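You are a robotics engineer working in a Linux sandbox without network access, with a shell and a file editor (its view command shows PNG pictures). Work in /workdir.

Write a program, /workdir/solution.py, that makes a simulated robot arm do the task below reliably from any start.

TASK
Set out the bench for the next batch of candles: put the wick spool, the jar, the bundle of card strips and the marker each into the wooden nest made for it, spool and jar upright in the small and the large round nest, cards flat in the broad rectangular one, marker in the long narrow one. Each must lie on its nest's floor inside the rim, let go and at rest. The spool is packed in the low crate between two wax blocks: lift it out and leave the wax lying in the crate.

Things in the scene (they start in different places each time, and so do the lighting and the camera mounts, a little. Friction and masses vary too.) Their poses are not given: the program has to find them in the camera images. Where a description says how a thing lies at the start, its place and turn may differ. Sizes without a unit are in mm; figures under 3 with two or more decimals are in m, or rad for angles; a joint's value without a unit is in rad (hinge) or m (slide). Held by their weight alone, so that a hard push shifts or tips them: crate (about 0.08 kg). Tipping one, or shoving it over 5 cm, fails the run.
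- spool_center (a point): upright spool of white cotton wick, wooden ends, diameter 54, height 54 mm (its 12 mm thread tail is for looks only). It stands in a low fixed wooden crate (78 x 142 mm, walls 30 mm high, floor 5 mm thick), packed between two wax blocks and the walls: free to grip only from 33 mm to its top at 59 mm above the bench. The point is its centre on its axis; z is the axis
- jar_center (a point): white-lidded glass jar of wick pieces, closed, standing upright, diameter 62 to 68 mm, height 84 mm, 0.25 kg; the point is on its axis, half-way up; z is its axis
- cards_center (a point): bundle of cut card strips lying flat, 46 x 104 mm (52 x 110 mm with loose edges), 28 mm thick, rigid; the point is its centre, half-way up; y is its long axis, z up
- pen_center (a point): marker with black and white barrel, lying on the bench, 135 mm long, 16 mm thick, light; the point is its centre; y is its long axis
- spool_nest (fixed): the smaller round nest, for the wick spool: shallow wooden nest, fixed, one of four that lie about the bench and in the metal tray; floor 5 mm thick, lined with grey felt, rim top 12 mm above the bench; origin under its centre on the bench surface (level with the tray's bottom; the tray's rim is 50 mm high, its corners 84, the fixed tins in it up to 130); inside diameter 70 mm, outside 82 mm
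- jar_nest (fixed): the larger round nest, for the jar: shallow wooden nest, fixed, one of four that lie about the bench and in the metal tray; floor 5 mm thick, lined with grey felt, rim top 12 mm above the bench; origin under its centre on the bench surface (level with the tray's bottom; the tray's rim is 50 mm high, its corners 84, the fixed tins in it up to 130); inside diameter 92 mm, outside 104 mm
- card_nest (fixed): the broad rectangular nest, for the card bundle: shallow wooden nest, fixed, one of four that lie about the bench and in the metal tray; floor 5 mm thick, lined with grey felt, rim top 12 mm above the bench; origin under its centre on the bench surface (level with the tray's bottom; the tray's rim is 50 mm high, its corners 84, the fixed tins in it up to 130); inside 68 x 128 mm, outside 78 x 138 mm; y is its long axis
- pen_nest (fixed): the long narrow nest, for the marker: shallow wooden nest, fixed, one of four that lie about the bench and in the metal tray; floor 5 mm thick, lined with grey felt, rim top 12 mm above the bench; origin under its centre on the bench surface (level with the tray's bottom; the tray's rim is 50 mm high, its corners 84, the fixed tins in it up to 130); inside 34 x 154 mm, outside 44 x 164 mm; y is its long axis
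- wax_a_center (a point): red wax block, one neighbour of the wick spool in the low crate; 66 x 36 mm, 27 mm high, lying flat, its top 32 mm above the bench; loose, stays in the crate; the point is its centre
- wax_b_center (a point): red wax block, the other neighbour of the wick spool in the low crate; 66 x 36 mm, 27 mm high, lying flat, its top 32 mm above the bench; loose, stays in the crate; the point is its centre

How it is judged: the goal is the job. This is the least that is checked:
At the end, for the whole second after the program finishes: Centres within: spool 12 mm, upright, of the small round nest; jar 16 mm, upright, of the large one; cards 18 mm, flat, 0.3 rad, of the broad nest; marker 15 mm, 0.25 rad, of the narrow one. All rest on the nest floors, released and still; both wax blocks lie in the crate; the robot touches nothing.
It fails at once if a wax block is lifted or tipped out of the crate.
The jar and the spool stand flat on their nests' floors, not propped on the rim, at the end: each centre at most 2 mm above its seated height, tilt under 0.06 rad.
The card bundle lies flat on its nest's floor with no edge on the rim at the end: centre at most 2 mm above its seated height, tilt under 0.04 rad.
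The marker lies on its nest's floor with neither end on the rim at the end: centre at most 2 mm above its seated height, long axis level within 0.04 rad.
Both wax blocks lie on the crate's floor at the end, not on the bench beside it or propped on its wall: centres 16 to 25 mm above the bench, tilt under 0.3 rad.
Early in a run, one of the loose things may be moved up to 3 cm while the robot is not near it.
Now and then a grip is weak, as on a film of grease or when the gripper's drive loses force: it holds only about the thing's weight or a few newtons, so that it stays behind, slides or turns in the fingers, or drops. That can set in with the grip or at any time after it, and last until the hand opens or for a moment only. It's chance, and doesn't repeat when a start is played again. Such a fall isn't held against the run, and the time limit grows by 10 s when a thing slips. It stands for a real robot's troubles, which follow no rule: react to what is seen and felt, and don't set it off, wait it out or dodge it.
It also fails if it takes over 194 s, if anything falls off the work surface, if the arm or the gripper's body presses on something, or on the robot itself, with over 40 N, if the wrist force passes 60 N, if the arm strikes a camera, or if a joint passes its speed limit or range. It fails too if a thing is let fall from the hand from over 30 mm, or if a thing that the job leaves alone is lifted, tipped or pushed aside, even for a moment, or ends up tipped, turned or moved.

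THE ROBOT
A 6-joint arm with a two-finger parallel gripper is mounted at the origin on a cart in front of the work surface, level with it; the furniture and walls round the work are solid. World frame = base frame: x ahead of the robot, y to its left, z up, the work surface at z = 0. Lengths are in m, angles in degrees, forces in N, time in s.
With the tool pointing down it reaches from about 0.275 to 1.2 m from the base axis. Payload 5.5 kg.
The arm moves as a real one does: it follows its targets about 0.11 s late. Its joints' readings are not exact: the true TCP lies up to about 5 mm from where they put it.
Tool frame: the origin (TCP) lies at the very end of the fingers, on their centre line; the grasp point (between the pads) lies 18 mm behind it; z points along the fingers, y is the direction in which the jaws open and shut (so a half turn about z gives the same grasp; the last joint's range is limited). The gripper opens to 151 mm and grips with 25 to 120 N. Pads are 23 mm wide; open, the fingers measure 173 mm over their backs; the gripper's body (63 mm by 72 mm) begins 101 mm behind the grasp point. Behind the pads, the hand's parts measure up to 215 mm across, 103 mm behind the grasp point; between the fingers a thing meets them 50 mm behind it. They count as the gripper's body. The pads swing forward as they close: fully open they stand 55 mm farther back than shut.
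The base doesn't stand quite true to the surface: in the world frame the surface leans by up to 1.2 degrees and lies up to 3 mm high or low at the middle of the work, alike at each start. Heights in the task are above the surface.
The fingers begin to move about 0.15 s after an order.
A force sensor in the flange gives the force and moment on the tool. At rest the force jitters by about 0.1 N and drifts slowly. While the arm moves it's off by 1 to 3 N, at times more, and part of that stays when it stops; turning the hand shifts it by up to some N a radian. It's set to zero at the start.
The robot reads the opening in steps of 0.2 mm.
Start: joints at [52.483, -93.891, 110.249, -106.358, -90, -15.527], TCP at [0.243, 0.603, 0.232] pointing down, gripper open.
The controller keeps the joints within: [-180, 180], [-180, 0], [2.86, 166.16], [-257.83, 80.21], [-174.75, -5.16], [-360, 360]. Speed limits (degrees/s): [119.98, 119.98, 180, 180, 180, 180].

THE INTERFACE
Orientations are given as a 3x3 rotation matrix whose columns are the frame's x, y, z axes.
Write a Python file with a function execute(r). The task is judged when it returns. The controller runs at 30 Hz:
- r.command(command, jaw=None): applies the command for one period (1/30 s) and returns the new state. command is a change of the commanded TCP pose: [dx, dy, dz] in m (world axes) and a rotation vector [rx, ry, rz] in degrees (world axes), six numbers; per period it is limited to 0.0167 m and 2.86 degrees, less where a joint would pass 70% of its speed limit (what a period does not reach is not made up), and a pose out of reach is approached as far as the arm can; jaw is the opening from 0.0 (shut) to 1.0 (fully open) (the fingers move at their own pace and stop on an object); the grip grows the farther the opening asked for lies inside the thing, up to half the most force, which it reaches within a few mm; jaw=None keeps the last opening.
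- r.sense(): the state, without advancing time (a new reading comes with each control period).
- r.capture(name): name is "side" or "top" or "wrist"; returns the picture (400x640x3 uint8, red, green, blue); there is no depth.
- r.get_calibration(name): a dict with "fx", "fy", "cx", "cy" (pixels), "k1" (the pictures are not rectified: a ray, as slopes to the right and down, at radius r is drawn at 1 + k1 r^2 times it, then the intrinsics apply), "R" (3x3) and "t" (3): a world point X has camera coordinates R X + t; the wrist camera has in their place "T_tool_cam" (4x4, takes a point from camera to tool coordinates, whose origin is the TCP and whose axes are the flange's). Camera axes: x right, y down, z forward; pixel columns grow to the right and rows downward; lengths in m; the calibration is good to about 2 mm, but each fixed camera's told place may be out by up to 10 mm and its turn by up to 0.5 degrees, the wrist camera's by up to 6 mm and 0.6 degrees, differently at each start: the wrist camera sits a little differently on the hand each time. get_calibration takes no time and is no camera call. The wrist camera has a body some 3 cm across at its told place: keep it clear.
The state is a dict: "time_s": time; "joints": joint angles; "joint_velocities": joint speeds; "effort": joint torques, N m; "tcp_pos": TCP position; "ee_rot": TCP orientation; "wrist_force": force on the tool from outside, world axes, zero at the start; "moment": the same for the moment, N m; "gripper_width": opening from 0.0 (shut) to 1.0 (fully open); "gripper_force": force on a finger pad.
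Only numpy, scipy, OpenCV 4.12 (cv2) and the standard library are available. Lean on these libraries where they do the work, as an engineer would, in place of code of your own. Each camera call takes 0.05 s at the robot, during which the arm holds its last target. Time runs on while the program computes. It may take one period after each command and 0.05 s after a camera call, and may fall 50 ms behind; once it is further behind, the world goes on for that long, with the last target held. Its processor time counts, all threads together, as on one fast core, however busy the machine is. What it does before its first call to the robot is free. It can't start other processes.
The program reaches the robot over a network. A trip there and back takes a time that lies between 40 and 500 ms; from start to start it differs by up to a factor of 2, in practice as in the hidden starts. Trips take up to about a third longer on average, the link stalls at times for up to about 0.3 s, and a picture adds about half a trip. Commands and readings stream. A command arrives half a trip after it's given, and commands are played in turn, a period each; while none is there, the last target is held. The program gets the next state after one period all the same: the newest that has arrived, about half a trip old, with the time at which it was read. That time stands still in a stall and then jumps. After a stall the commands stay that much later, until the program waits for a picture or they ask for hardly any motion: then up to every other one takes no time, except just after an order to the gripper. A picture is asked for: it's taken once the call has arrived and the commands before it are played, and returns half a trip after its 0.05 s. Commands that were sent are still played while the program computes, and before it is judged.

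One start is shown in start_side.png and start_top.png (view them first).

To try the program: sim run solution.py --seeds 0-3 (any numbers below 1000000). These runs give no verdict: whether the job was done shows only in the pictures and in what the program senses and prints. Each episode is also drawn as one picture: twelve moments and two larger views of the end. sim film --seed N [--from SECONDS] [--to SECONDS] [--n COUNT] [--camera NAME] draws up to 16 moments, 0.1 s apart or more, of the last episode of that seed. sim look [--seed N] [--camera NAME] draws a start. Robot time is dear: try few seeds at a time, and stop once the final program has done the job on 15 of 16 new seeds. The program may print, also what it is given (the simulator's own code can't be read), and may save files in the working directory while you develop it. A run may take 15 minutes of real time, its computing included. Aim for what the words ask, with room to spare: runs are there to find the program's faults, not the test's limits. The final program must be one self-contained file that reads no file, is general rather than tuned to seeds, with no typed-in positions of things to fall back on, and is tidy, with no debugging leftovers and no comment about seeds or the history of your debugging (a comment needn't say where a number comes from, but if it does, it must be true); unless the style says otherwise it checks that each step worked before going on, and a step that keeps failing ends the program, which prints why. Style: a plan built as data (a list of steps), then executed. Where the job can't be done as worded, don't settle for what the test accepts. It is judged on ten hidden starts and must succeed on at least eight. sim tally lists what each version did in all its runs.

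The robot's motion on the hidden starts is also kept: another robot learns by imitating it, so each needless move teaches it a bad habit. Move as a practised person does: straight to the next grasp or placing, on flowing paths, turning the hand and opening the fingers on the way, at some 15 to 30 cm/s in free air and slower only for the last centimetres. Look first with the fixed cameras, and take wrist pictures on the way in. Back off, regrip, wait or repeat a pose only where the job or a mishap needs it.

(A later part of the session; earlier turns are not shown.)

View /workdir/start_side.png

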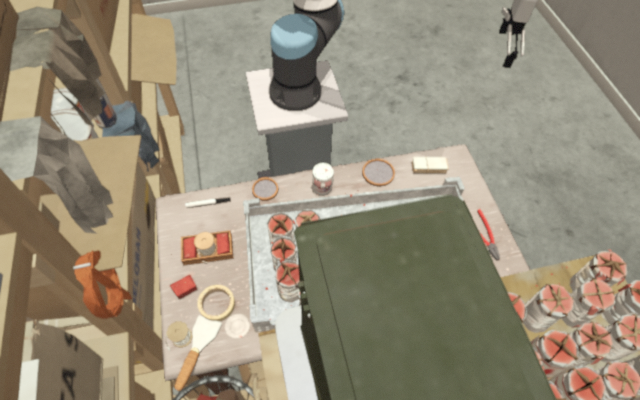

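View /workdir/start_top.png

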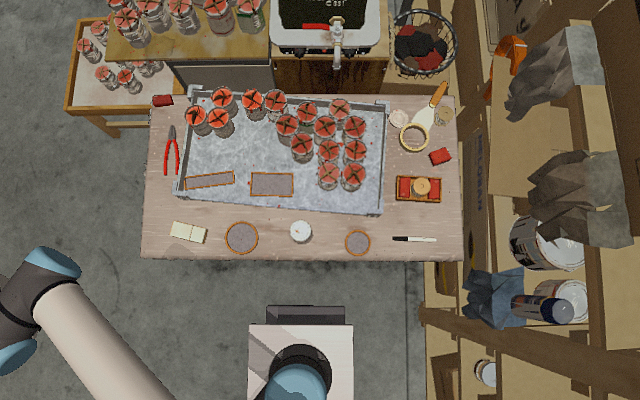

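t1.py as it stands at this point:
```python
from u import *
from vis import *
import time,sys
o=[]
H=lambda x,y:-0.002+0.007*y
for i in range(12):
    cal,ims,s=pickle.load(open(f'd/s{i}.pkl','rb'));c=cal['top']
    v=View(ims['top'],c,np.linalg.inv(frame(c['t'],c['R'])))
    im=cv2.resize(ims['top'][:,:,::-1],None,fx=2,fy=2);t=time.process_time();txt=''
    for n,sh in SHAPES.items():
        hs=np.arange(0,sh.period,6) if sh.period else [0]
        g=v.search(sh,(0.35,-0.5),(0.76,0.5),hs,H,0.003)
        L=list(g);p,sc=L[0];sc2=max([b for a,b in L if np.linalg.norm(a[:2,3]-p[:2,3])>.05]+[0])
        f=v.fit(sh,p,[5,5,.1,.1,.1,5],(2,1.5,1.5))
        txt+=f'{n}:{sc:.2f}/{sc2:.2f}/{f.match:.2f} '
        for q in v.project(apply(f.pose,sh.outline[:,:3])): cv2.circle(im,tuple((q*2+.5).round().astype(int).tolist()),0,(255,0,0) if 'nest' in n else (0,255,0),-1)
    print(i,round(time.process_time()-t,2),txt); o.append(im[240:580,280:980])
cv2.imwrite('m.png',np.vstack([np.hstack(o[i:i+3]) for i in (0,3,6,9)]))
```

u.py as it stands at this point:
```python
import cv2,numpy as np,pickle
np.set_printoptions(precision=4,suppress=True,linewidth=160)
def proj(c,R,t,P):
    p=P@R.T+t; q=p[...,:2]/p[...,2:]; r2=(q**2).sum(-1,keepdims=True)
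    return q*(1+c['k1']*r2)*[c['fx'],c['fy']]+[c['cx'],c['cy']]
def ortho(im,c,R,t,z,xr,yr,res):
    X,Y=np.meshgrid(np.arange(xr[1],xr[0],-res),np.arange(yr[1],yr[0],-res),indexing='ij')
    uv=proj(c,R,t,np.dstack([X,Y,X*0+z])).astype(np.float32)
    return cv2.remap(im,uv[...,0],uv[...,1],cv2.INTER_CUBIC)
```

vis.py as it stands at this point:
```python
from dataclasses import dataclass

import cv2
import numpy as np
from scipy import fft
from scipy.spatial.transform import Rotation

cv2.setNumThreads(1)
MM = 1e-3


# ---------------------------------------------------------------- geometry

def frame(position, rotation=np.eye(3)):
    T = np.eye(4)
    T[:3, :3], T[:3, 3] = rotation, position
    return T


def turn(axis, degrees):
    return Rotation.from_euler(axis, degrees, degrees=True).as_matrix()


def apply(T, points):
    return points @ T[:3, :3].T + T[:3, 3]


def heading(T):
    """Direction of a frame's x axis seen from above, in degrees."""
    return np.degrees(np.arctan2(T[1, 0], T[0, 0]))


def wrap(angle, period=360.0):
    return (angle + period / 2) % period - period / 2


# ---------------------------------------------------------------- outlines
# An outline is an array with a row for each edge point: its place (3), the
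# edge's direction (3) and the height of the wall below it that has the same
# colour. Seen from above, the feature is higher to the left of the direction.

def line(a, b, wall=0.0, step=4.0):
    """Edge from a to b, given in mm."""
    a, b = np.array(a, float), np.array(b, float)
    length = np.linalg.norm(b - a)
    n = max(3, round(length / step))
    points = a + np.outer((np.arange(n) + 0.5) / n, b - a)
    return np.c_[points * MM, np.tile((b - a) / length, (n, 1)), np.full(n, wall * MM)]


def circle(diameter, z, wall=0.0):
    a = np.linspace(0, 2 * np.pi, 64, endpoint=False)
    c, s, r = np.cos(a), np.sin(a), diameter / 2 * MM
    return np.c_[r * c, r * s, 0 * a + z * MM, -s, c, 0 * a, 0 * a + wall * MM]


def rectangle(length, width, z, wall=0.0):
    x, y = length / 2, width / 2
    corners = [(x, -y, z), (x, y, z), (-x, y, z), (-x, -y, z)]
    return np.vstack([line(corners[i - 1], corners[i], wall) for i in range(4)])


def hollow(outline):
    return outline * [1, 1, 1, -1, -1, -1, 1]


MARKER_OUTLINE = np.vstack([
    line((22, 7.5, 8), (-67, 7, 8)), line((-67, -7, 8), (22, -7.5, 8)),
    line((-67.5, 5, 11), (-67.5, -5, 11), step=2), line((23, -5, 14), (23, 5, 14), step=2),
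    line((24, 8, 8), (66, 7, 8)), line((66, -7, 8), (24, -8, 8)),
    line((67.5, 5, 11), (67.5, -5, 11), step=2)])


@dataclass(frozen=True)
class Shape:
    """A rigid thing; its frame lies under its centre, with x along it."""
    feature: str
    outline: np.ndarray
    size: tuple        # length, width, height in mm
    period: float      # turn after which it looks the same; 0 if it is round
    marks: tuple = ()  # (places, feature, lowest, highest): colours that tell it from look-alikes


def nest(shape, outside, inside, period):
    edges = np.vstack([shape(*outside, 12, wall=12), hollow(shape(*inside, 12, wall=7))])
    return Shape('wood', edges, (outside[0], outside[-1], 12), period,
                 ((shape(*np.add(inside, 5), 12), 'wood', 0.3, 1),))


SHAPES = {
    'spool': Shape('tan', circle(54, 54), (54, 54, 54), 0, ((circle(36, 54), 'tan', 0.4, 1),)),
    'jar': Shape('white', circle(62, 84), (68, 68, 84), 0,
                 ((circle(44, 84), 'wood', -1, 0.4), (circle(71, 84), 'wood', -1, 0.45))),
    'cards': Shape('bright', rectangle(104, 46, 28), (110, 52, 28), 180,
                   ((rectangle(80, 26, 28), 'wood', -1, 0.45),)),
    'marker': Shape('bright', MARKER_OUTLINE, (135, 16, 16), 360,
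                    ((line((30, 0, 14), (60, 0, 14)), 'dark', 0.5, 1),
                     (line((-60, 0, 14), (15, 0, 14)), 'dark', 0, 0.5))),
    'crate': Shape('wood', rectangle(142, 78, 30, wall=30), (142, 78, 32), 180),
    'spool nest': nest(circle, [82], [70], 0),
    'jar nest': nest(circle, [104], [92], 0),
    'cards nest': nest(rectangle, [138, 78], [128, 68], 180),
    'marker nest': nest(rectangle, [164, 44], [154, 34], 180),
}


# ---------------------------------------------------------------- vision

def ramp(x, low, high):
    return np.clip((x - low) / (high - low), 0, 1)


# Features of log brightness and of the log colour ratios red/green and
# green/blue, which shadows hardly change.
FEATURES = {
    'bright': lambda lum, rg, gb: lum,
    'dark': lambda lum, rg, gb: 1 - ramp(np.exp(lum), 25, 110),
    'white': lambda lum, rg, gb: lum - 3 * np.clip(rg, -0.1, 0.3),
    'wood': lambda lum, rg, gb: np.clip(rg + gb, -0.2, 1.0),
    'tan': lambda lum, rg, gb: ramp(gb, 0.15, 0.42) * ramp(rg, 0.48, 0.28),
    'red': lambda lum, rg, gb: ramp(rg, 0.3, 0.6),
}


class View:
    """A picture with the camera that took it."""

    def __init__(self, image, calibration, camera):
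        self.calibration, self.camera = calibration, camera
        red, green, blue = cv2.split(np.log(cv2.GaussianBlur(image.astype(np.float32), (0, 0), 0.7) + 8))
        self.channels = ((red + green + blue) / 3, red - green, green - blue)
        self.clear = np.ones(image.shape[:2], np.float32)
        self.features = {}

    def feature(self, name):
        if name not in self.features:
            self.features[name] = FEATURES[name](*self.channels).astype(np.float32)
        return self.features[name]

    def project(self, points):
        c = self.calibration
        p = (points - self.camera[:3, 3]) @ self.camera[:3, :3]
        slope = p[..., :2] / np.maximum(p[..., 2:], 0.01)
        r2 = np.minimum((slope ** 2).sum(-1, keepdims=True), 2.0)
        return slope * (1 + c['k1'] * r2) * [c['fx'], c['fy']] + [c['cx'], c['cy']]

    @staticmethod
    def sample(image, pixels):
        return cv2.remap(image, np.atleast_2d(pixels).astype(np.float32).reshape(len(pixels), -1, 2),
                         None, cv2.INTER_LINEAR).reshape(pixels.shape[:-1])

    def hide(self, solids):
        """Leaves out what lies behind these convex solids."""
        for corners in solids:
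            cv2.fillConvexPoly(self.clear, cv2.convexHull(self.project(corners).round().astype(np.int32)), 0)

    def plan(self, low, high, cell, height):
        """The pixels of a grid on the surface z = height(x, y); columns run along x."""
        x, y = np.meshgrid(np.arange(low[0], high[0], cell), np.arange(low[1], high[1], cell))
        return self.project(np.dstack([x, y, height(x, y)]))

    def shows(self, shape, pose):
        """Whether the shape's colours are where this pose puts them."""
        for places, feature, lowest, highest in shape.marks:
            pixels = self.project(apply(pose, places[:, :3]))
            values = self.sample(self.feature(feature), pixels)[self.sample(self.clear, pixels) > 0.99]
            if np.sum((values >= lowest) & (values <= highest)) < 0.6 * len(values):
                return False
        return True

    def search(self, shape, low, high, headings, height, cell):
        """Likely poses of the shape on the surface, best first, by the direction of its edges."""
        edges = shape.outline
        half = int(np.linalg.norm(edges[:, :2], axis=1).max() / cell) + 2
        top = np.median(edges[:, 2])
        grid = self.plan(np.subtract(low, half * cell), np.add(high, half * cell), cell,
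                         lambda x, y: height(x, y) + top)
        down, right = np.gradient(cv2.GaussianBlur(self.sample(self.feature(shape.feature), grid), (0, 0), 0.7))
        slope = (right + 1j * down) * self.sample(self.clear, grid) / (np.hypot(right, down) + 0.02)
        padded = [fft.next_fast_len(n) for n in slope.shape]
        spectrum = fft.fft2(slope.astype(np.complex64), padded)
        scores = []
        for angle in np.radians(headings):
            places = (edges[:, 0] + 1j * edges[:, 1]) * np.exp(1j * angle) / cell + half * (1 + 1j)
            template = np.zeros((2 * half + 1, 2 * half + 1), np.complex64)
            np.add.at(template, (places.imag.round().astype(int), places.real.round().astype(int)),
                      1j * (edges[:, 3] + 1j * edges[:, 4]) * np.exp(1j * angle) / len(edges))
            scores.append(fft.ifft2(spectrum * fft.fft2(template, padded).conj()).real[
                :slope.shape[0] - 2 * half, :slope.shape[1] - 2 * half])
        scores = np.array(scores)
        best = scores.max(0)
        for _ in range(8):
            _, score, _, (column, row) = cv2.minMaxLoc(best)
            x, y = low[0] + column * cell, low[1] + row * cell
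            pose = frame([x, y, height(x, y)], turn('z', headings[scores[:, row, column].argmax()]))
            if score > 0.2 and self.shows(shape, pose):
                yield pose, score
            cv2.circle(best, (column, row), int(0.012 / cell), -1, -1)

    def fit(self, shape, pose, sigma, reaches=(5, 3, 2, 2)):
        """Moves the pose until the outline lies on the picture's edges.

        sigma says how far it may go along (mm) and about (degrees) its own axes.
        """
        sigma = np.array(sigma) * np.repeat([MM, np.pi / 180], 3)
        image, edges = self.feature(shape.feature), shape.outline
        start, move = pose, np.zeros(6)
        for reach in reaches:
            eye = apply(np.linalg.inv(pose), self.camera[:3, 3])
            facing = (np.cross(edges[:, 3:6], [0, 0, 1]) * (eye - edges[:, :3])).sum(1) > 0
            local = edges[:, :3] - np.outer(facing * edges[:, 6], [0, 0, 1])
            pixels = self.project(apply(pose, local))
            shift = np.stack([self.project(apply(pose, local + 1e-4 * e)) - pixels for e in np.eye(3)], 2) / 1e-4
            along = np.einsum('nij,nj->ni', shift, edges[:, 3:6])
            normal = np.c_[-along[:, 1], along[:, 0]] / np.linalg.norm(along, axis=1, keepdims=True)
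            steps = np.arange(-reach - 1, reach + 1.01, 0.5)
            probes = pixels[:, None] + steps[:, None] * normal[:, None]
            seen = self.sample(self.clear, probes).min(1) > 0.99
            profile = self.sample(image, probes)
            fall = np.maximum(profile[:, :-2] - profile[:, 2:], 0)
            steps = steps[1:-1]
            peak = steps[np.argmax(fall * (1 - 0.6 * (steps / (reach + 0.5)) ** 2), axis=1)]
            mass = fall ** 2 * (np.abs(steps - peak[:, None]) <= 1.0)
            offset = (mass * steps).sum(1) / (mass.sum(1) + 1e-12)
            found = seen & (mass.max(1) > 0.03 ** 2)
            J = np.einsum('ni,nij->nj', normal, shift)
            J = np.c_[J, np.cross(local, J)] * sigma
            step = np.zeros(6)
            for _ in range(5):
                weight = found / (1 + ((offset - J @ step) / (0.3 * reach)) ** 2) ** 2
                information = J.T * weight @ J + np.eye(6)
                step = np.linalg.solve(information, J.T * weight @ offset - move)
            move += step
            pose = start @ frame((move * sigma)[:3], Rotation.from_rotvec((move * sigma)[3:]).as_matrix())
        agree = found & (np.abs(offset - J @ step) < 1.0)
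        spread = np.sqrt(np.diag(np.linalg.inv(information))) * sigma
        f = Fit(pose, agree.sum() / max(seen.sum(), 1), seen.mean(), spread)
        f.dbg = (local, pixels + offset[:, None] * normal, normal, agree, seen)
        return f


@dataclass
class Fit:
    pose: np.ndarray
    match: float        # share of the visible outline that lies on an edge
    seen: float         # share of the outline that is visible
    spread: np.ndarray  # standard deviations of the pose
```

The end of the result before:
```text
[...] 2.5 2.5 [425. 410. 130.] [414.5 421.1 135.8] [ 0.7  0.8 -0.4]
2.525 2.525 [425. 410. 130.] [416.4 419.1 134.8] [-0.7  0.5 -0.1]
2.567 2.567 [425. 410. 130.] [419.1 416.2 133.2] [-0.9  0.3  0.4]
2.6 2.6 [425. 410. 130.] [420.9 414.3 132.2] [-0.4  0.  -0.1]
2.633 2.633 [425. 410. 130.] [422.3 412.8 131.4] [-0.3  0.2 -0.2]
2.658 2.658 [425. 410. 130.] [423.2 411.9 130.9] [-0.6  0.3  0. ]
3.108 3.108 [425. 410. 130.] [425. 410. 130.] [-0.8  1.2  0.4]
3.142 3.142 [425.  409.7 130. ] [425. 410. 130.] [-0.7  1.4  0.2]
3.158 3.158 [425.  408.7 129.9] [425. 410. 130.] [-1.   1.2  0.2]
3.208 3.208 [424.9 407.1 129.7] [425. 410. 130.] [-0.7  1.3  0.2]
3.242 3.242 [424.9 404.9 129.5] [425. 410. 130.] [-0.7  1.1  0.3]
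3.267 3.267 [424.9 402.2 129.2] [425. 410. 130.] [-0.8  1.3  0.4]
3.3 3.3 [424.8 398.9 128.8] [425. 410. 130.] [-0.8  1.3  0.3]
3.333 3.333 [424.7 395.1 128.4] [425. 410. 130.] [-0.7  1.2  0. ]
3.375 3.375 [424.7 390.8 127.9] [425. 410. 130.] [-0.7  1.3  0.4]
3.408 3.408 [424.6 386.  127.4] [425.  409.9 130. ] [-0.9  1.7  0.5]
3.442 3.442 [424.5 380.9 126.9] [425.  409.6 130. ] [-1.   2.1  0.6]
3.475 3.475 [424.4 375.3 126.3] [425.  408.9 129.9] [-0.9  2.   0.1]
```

```bash
cd /workdir; python3 - <<'E'
s=open('vis.py').read()
s=s.replace("cv2.split(np.log(cv2.GaussianBlur(image.astype(np.float32), (0, 0), 0.7) + 8))","cv2.split(np.log(image.astype(np.float32) + 8))")
s=s.replace("self.features[name] = FEATURES[name](*self.channels).astype(np.float32)","self.features[name] = cv2.GaussianBlur(FEATURES[name](*self.channels), (0, 0), 0.7)")
open('vis.py','w').write(s)
E
python3 t2.py | grep -e nest\  -e crate; python3 t3.py | sed -n 9,28p; OMP_NUM_THREADS=1 python3 t1.py | head -5
for s in $(seq 20 39); do f=$(sim look --seed $s --camera wrist | cut -d' ' -f2); cp $f d/w$s.png; done
python3 -c "
from u import *
w=pickle.load(open('d/s7.pkl','rb'))[1]['wrist'][:,:,::-1]
g=(255*(w/255.)**.5).astype(np.uint8)
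o=[]
for x0 in (50,330):
    a=cv2.resize(g[230:400,x0:x0+300],None,fx=6,fy=6,interpolation=cv2.INTER_NEAREST)
    for x in range(x0,x0+300,10):
        for y in range(230,400,10): cv2.circle(a,((x-x0)*6+3,(y-230)*6+3),1,(0,255,255),-1)
        if x%20==10: cv2.putText(a,str(x),((x-x0)*6-10,14),0,.5,(0,0,255))
    for y in range(240,400,10): cv2.putText(a,str(y),(0,(y-230)*6+6),0,.5,(0,0,255))
    o.append(a)
cv2.imwrite('m.png',np.vstack(o))"
```

View /workdir/m.png

```text
crate      spool       0.90 0.94 1.00 [426.6 405.2   7.8] 0.0 [0.217  0.4812 1.3629] top [ 2.4 -3.4]
crate      crate       0.73 1.00 0.78 [426.9 404.1   1.2] 92.3 [0.227  0.134  0.9815] top [ 2.9 -2.1]
jarnest    spool nest  0.68 0.73 0.75 [652.7 259.1   1.1] -0.0 [1.0063 0.2362 1.2899] top [ 0.1 -4.8]
jarnest    jar nest    0.91 1.00 1.00 [422.4 174.3  -3.3] 0.0 [0.1327 0.157  0.591 ] top [ 0.1 -4.9]
jarnest0   crate       0.85 0.99 1.00 [425.  407.3  -0.6] 92.3 [0.4495 0.1932 0.6463] top [1.  1.1]
jarnest0   jar nest    0.91 1.00 1.00 [421.9 177.1  -3. ] -0.0 [0.2205 0.1447 0.7069] top [-0.5 -2.2]
jarnest180 crate       0.77 1.00 1.00 [428.2 405.3  -0.3] 92.4 [0.525  0.2525 0.7011] top [ 4.2 -0.9]
jarnest180 jar nest    0.89 1.00 0.96 [426.2 175.   -2.5] -0.0 [0.2377 0.1526 0.7384] top [ 3.8 -4.3]
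jarnesthi  spool nest  0.92 0.86 1.00 [655.4 257.5  -1.5] 0.0 [1.0718 0.2099 1.8783] top [ 2.8 -6.4]
jarnesthi  jar nest    0.91 1.00 1.00 [423.6 172.5  -4.2] 0.0 [0.1895 0.307  1.2265] top [ 1.2 -6.7]
cards      marker nest 0.88 0.79 0.99 [589.8  83.3  -1.4] 91.4 [0.1713 0.3489 0.6382] top [-1.3 -6.7]
cardnest   cards nest  0.88 1.00 0.96 [ 402.8 -189.5   -4.4] 86.3 [0.1669 0.1096 0.6045] top [-5.1 -6.6]
pennest    cards       0.66 1.00 0.76 [445.3   2.8   1.3] 79.9 [0.7994 0.7674 2.5467] top [-0.6 -5.6]
pennest    jar nest    0.86 1.00 0.94 [419.8 173.7  -6. ] 0.0 [0.4741 0.1806 0.9661] top [-2.5 -5.5]
pennest    marker nest 0.85 0.93 0.94 [590.6  82.3  -7.6] 91.4 [0.3323 0.1218 1.9062] top [-0.5 -7.7]
spoolnest  spool nest  0.92 1.00 1.00 [654.  257.1  -6.2] -0.0 [0.1451 0.1819 0.9498] top [ 1.4 -6.9]
spoolnest  jar nest    0.82 0.93 0.93 [420.9 172.6  -3.3] -0.0 [0.8236 0.495  1.1971] top [-1.4 -6.7]
cam [ 1.6505  0.2822 -0.0052  0.3849 -0.0867  0.1559] [0.2203 1.3127 3.7876 0.0366 0.0387 0.095 ] 
joints [-0.014   0.0182  0.018   0.2704  0.246   0.0118] [0.1012 0.0856 0.0404 0.0457 0.024  0.0984] 
f%,tray,tiltx,tilty,k1 [ 0.3117  2.8043  0.1707 -0.0423  0.0032] [0.1632 1.4153 0.1013 0.1284 0.0006] 0.31089461493861653
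cards [444.1914   6.907   -2.0919  79.8134  -0.1378   0.7302]
cards nest [ 404.484  -184.8668   -7.3432   86.0329    0.2439    0.    ]
crate [425.0708 406.8148  -0.31    92.1071  -0.3686  -0.0005]
jar [ 476.6308 -318.8452   -1.9055   -0.0899   -0.2238   -1.5148]
jar nest [421.7172 178.2899  -1.7011   8.5742   0.0057  -0.0001]
marker nest [589.8191  86.6823  -3.4327  91.03     0.088   -0.0024]
spool [425.1694 406.6732   4.3218  -0.6607   0.437   -0.6844]
spool nest [652.4751 261.3566  -2.2225   9.2249  -0.1174  -0.0001]
[[-0.0046 -0.9485 -0.3166  0.0873]
 [ 1.     -0.004  -0.0026 -0.0123]
 [ 0.0012 -0.3167  0.9485 -0.2245]
 [ 0.      0.      0.      1.    ]]
touch [688.1581 151.3407  -1.924 ] [690.0109 150.0006  -0.7722]
touch [417.7996 290.7877  -0.9573] [420.0143 289.9963   0.1435]
touch [ 390.7561 -397.9692   -5.9886] [ 390.0025 -400.0241   -4.8641]
2.192 2.192 [418.1 417.4 133.9] [379.9 458.  155.4] [-0.7  0.2 -1.1]
2.225 2.225 [420.1 415.2 132.7] [384.5 453.2 152.8] [-1.  -0.2 -0.2]
0 0.66 spool:0.89/0.00/0.97 jar:0.90/0.57/1.00 cards:0.83/0.64/1.00 marker:0.77/0.64/0.84 crate:0.90/0.80/1.00 spool nest:0.90/0.32/1.00 jar nest:0.81/0.00/1.00 cards nest:0.60/0.00/1.00 marker nest:0.65/0.44/0.90 
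1 0.52 spool:0.90/0.46/0.95 jar:0.91/0.57/1.00 cards:0.81/0.62/0.99 marker:0.79/0.67/0.86 crate:0.87/0.86/1.00 spool nest:0.89/0.33/1.00 jar nest:0.79/0.25/0.99 cards nest:0.87/0.00/1.00 marker nest:0.54/0.34/0.96 
2 0.55 spool:0.88/0.00/0.95 jar:0.92/0.59/1.00 cards:0.78/0.65/1.00 marker:0.82/0.66/0.89 crate:0.90/0.87/1.00 spool nest:0.89/0.29/1.00 jar nest:0.82/0.00/1.00 cards nest:0.77/0.00/1.00 marker nest:0.57/0.38/1.00 
3 0.64 spool:0.86/0.00/0.62 jar:0.87/0.57/1.00 cards:0.83/0.69/0.96 marker:0.78/0.64/0.73 crate:0.90/0.86/1.00 spool nest:0.90/0.35/1.00 jar nest:0.76/0.00/1.00 cards nest:0.86/0.00/1.00 marker nest:0.72/0.00/1.00 
4 0.64 spool:0.90/0.00/0.95 jar:0.92/0.58/1.00 cards:0.79/0.63/0.95 marker:0.77/0.62/0.80 crate:0.89/0.87/0.92 spool nest:0.89/0.36/1.00 jar nest:0.80/0.24/0.95 cards nest:0.82/0.00/1.00 marker nest:0.61/0.00/1.00
```

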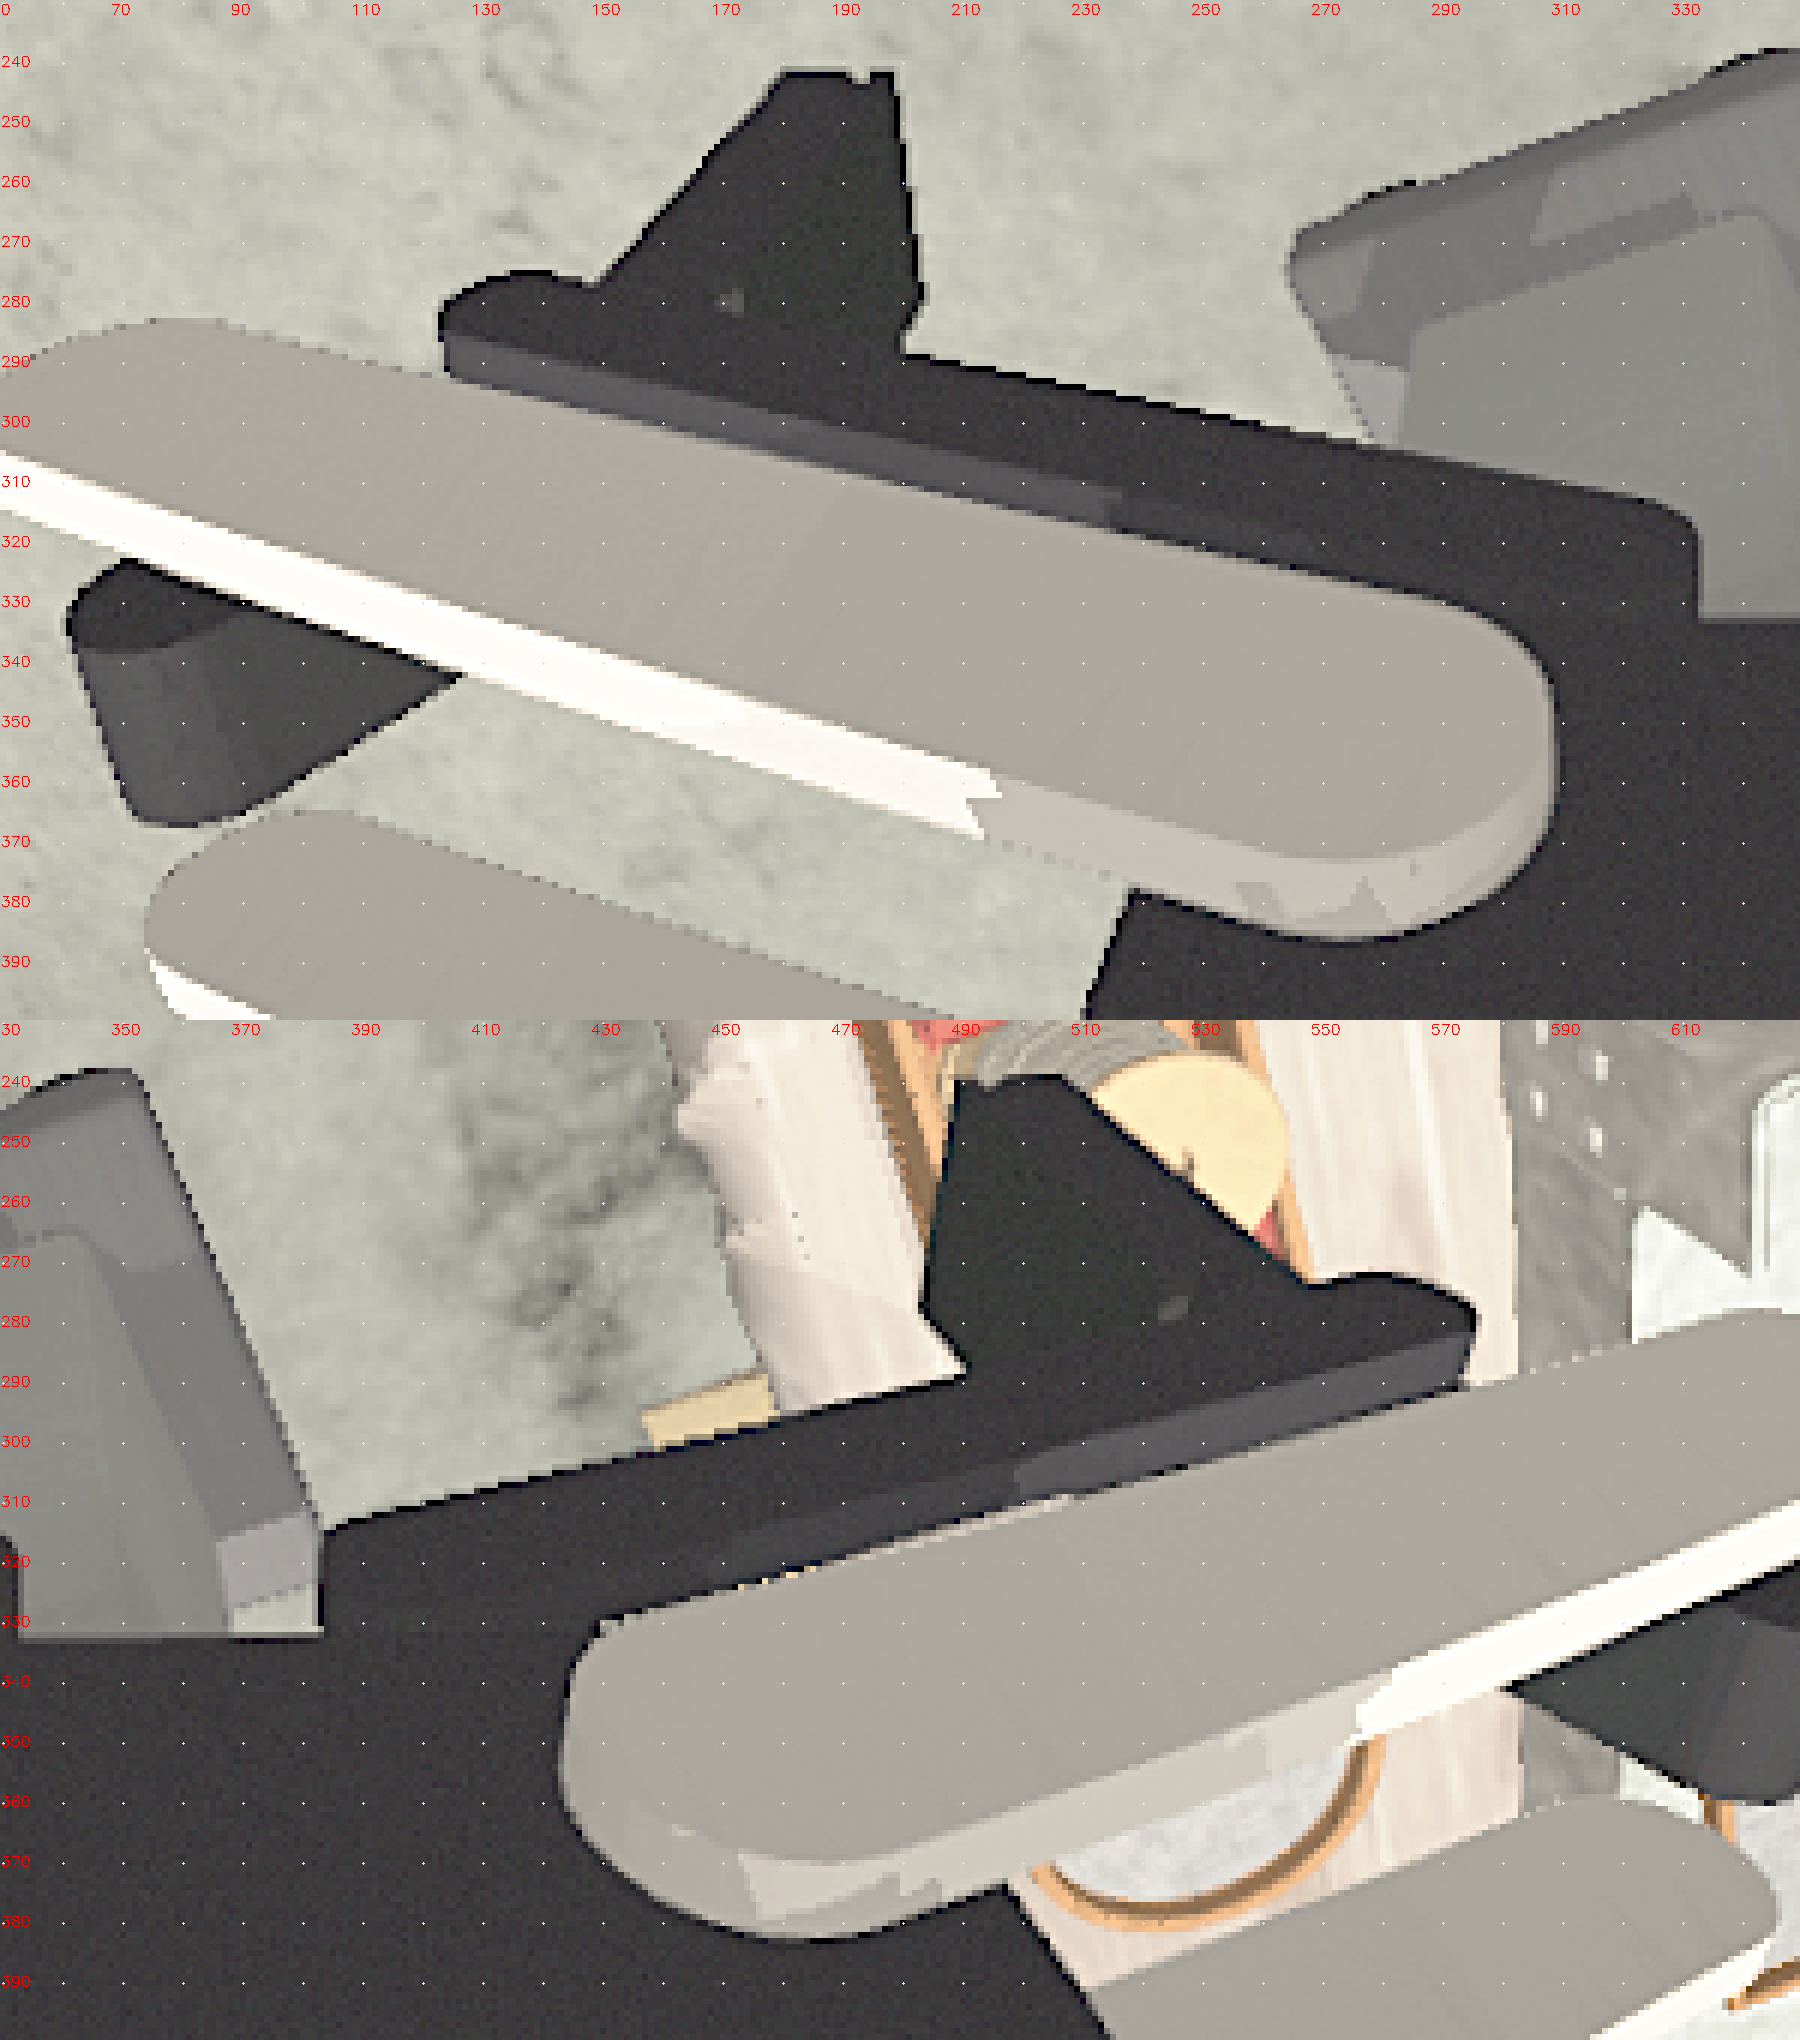

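```bash
cd /workdir; cat > t4.py <<'E'
from u import *
from vis import *
from scipy.optimize import least_squares
cal=pickle.load(open('d/s7.pkl','rb'))[0];cw=cal['wrist'];T0=cw['T_tool_cam'];T7=np.load('d/tc7b.npy')
ims=[pickle.load(open(f'd/s{i}.pkl','rb'))[1]['wrist'] for i in [7,0,1,2,3,4,5,6,8,9,10,11]]+[cv2.imread(f'd/w{i}.png')[:,:,::-1] for i in range(20,40)]
S=[((202,276,-11),(198.6,243,-11)),((189,241.5,11),(181,241.5,11)),((178,244,11),(151,275,11)),((275,303.3,14),(203,289,14)),((332.3,331,0),(332.3,319,0)),
((381,332.5,20),(334,332.5,20)),((382.5,317,0),(382.5,331,0)),((488,289.5,14),(386,314,14)),((488.5,241,11),(483,276,-11)),((506,238.7,11),(497,239,11)),((545,271.5,11),(509,240.5,11)),
((237.5,380,20),(231,398,20)),((512,398,20),(498,376,20)),((200,311,25),(285,329,25)),((262,384.7,20),(242,379.3,20)),((493,374.7,20),(476,380,20)),((92,363,0),(124,344,0))]
S[0]=((202,276,-11),(198.6,243,11))
K=np.array([[cw['fx'],0,cw['cx']],[0,cw['fy'],cw['cy']],[0,0,1]])
def back(u,v,x):
    d=T7[:3,:3]@np.r_[cv2.undistortPoints(np.array([[[u,v]]],float),K,np.array([cw['k1'],0,0,0])).ravel(),1]
    return (T7[:3,3]+d*(x*1e-3-T7[0,3])/d[0])*1e3
E=np.array([[back(*a),back(*b)] for a,b in S]);print(E.reshape(-1,6).round(1))
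V=[View(i,cw,T0) for i in ims];X=np.zeros((len(V),6));E0=E.copy()
def cam(x): return T0@frame(x[:3]*1e-3,Rotation.from_rotvec(x[3:6],degrees=True).as_matrix())
x7=np.linalg.inv(T0)@T7;x7=np.r_[x7[:3,3]*1e3,Rotation.from_matrix(x7[:3,:3]).as_rotvec(degrees=True)]
for it in range(3):
    segs=[line(a,b,step=2.5) for a,b in E];idx=np.concatenate([[i]*len(s) for i,s in enumerate(segs)]);tt=np.concatenate([(np.arange(len(s))+.5)/len(s) for s in segs])
    ol=np.vstack(segs);ol[:,:3]-=T0[:3,3];sh=Shape('dark',ol,(0,0,0),0);O=[]
    for k,v in enumerate(V):
        v.camera=T0
        f=v.fit(sh,frame(T0[:3,3]),[4,4,4,.4,.4,.4],(20,14,10,6,4,3,2,2))
        d=np.linalg.inv(T0)@np.linalg.inv(f.pose@frame(-T0[:3,3]))@T0
        X[k]=np.r_[d[:3,3]*1e3,Rotation.from_matrix(d[:3,:3]).as_rotvec(degrees=True)]
        O.append(f.dbg)
        if it==2: print(k,round(f.match,2),X[k].round(2),(f.spread*[1e3,1e3,1e3,57,57,57]).round(2))
    def res(z):
        e=z[:E.size].reshape(E.shape);x=z[E.size:].reshape(-1,6);P=(e[idx,0]*(1-tt[:,None])+e[idx,1]*tt[:,None])*1e-3
        r=[];v=V[0]
        for k,(loc,q,nr,ag,_) in enumerate(O):
            v.camera=cam(x[k]);r.append((((v.project(P)-q)*nr).sum(1)/.4)[ag])
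        v.camera=cam(x[0])
        r+=[(x/[3,3,3,.3,.3,.3]).ravel(),(x[0]-x7)/[.3,1.3,4,.08,.08,.12],((e-E0)/15).ravel(),(v.project(e.reshape(-1,3)*1e-3)-np.array(S).reshape(-1,3)[:,:2]).ravel()/2,
            (e[0,:,1]+75.5)/.3,(e[8,:,1]-75.5)/.3,(e[1,:,:]*[1,0,1]-e[9,:,:]*[1,0,1]).ravel()/.2,[(e[5,0,2]-e[5,1,2])/.1,(e[5,0,0]-e[5,1,0])/.1]]
        return np.concatenate(r)
    R=least_squares(res,np.r_[E.ravel(),X.ravel()],max_nfev=12);E=R.x[:E.size].reshape(E.shape);X=R.x[E.size:].reshape(-1,6);print(R.cost,len(R.fun))
print(E.reshape(-1,6).round(1));print(X.mean(0),X.std(0),X[0],x7);np.save('d/E.npy',E)
E
python3 t4.py
```

```text
[[ -11.   -78.1  -52.7   11.   -76.   -57.1]
 [  11.   -81.8  -55.2   11.   -86.1  -55.2]
 [  11.   -86.5  -58.4   11.   -86.3  -90.8]
 [  14.   -28.8 -115.7   14.   -57.9 -106.4]
 [   0.    -8.1 -113.3    0.    -7.8 -105.9]
 [  20.     5.1 -139.7   20.    -8.6 -139.5]
 [   0.    12.4 -104.9    0.    11.  -113.6]
 [  14.    52.1 -108.1   14.     9.9 -122.4]
 [  11.    76.1  -56.4  -11.    77.4  -54.5]
 [  11.    87.2  -53.7   11.    82.   -53.9]
 [  11.    87.3  -89.9   11.    87.6  -56.1]
 [  20.   -32.8 -157.7   20.   -33.2 -163.2]
 [  20.    32.  -164.6   20.    31.7 -157.6]
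 [  25.   -48.2 -136.3   25.   -22.2 -144.3]
 [  20.   -26.6 -159.1   20.   -31.8 -157.4]
 [  20.    30.7 -157.1   20.    25.7 -158.6]
 [   0.   -90.9 -132.7    0.   -84.5 -122.4]]
531.2900458306231 3856
569.574851675197 4100
0 0.99 [ 1.89  0.77  1.28  0.34 -0.18  0.3 ] [0.32 0.25 0.16 0.07 0.13 0.07]
1 1.0 [-3.15 -2.65  1.04  0.16  0.38  0.26] [0.35 0.27 0.15 0.08 0.14 0.07]
2 1.0 [ 3.41 -1.62  0.37  0.16  0.13  0.19] [0.34 0.25 0.15 0.08 0.13 0.06]
3 1.0 [-1.01 -3.37 -1.74  0.08 -0.18 -0.32] [0.34 0.26 0.16 0.08 0.13 0.07]
4 1.0 [-1.32  0.59  2.61  0.18  0.27  0.06] [0.29 0.22 0.15 0.07 0.12 0.06]
5 1.0 [-0.38  3.22 -4.1   0.12  0.01  0.33] [0.31 0.25 0.17 0.08 0.13 0.07]
6 1.0 [-2.12  5.2  -1.19 -0.02  0.02 -0.26] [0.29 0.22 0.17 0.07 0.12 0.06]
7 1.0 [-2.62 -0.57  4.19  0.12  0.17  0.17] [0.33 0.27 0.15 0.08 0.13 0.07]
8 1.0 [ 1.96 -0.99  0.96  0.12 -0.19 -0.34] [0.32 0.24 0.15 0.08 0.13 0.06]
9 1.0 [-2.69 -0.77  1.89 -0.35 -0.08 -0.02] [0.3  0.22 0.15 0.07 0.12 0.06]
10 1.0 [ 2.78 -1.88 -3.55  0.09  0.26  0.17] [0.31 0.23 0.16 0.07 0.12 0.06]
11 1.0 [-1.09 -3.19 -3.04  0.13 -0.44 -0.18] [0.36 0.26 0.16 0.08 0.14 0.07]
12 1.0 [-1.08  0.89  2.37  0.3   0.16  0.11] [0.3  0.22 0.16 0.07 0.12 0.06]
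13 0.99 [ 0.17  1.94  2.17  0.01 -0.32 -0.04] [0.29 0.22 0.16 0.07 0.12 0.06]
14 1.0 [-0.69 -1.56 -2.11 -0.2  -0.14  0.25] [0.3  0.22 0.16 0.07 0.12 0.06]
15 1.0 [-0.92 -1.32  4.42  0.32 -0.11 -0.27] [0.35 0.27 0.15 0.08 0.14 0.06]
16 1.0 [ 3.92  5.29 -0.41 -0.1   0.14  0.24] [0.3  0.23 0.16 0.07 0.12 0.06]
17 1.0 [ 2.69 -2.51  0.22 -0.15  0.31  0.27] [0.34 0.25 0.16 0.08 0.14 0.07]
18 1.0 [-0.33 -3.79  0.32  0.24  0.35 -0.32] [0.37 0.29 0.16 0.09 0.14 0.07]
19 1.0 [-3.02  1.03 -1.71 -0.12 -0.39 -0.02] [0.3  0.22 0.16 0.07 0.12 0.06]
20 1.0 [ 2.51  2.65 -1.11 -0.39 -0.13 -0.1 ] [0.29 0.23 0.15 0.07 0.12 0.06]
21 1.0 [-0.74 -3.36  2.26  0.01  0.03  0.48] [0.39 0.35 0.17 0.1  0.15 0.07]
22 1.0 [-1.56 -2.97 -2.86 -0.34  0.39  0.07] [0.32 0.25 0.16 0.07 0.13 0.07]
23 1.0 [-4.29  3.31  1.4   0.01 -0.29 -0.46] [0.28 0.21 0.15 0.07 0.12 0.06]
24 1.0 [-0.94  0.46  2.77  0.07  0.36 -0.46] [0.3  0.23 0.16 0.07 0.12 0.06]
25 0.99 [-1.53  5.73  0.79 -0.11  0.26 -0.4 ] [0.29 0.22 0.16 0.07 0.12 0.06]
26 1.0 [ 2.76 -3.02 -0.06  0.09 -0.31 -0.03] [0.34 0.25 0.15 0.08 0.13 0.07]
27 1.0 [-2.12 -1.78 -4.74  0.08  0.26  0.32] [0.32 0.23 0.16 0.07 0.13 0.06]
28 1.0 [-3.04  0.95 -2.04 -0.35  0.13  0.05] [0.31 0.23 0.16 0.07 0.12 0.06]
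29 1.0 [ 1.37 -0.8  -3.71 -0.29 -0.14 -0.13] [0.32 0.25 0.17 0.08 0.13 0.07]
30 1.0 [-1.97 -2.39  1.07  0.12  0.08 -0.3 ] [0.35 0.28 0.16 0.08 0.14 0.07]
31 1.0 [-3.15  3.18  0.67  0.22  0.05  0.12] [0.29 0.23 0.15 0.07 0.12 0.06]
570.3688195643604 4083
[[  -8.3  -75.5  -57.9   11.   -75.4  -57.9]
 [  11.4  -81.   -56.5   11.4  -85.3  -56.5]
 [  10.3  -86.6  -57.6    9.8  -87.1  -88.9]
 [  10.7  -29.5 -111.1   13.8  -57.7 -106.1]
 [   8.5   -8.4 -124.4   13.1   -8.4 -124.1]
 [  12.4    6.7 -130.1   12.5   -8.3 -130. ]
 [  13.5    8.2 -123.8    5.5    9.  -120.9]
 [  11.5   53.2 -104.5   13.1    9.7 -121.1]
 [  10.1   75.5  -56.2  -10.7   75.5  -56.1]
 [  11.5   84.7  -56.4   11.5   79.8  -56.4]
 [  11.2   85.3  -91.3   12.    84.1  -60.3]
 [  15.6  -34.1 -153.2   15.5  -34.6 -158.9]
 [  16.8   33.8 -161.4   16.1   33.8 -153.6]
 [  20.7  -50.3 -130.2   20.   -22.9 -138.1]
 [  16.4  -27.2 -155.4   16.2  -32.7 -153.3]
 [  16.2   32.3 -153.4   16.2   27.1 -155.1]
 [  -6.7  -95.9 -125.9   -6.2  -89.1 -115.1]]
[-0.6166 -0.1291 -0.0505  0.0041  0.0395 -0.0078] [2.1951 2.7159 2.369  0.228  0.2497 0.2638] [ 1.8242  0.8668  1.2943  0.3762 -0.1805  0.3041] [ 1.6505  0.2822 -0.0052  0.3849 -0.0867  0.1559]
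```

```bash
cd /workdir; cat > t5.py <<'E'
from u import *
from vis import *
o=[]
for i in (7,3,1,8):
    cal,ims,s=pickle.load(open(f'd/s{i}.pkl','rb'));c=cal['top']
    v=View(ims['top'],c,np.linalg.inv(frame(c['t'],c['R'])))
    g=v.plan((.42,-.35),(.98,.48),.001,lambda x,y:0*x+.048)
    if i==7:
        a=cv2.remap(ims['top'],g.astype(np.float32),None,cv2.INTER_CUBIC)[:,:,::-1].copy()
        for x in range(0,560,20):
            for y in range(0,830,20): cv2.circle(a,(x,y),1 if x%100==0 and y%100==0 else 0,(0,255,255),-1)
        o.append(a)
    rg=v.sample(v.channels[1],g);o.append(cv2.applyColorMap(np.clip((rg+.1)/.6*255,0,255).astype(np.uint8),cv2.COLORMAP_TURBO))
cv2.imwrite('m.png',np.hstack(o[:4]))
E
python3 t5.py
```

View /workdir/m.png

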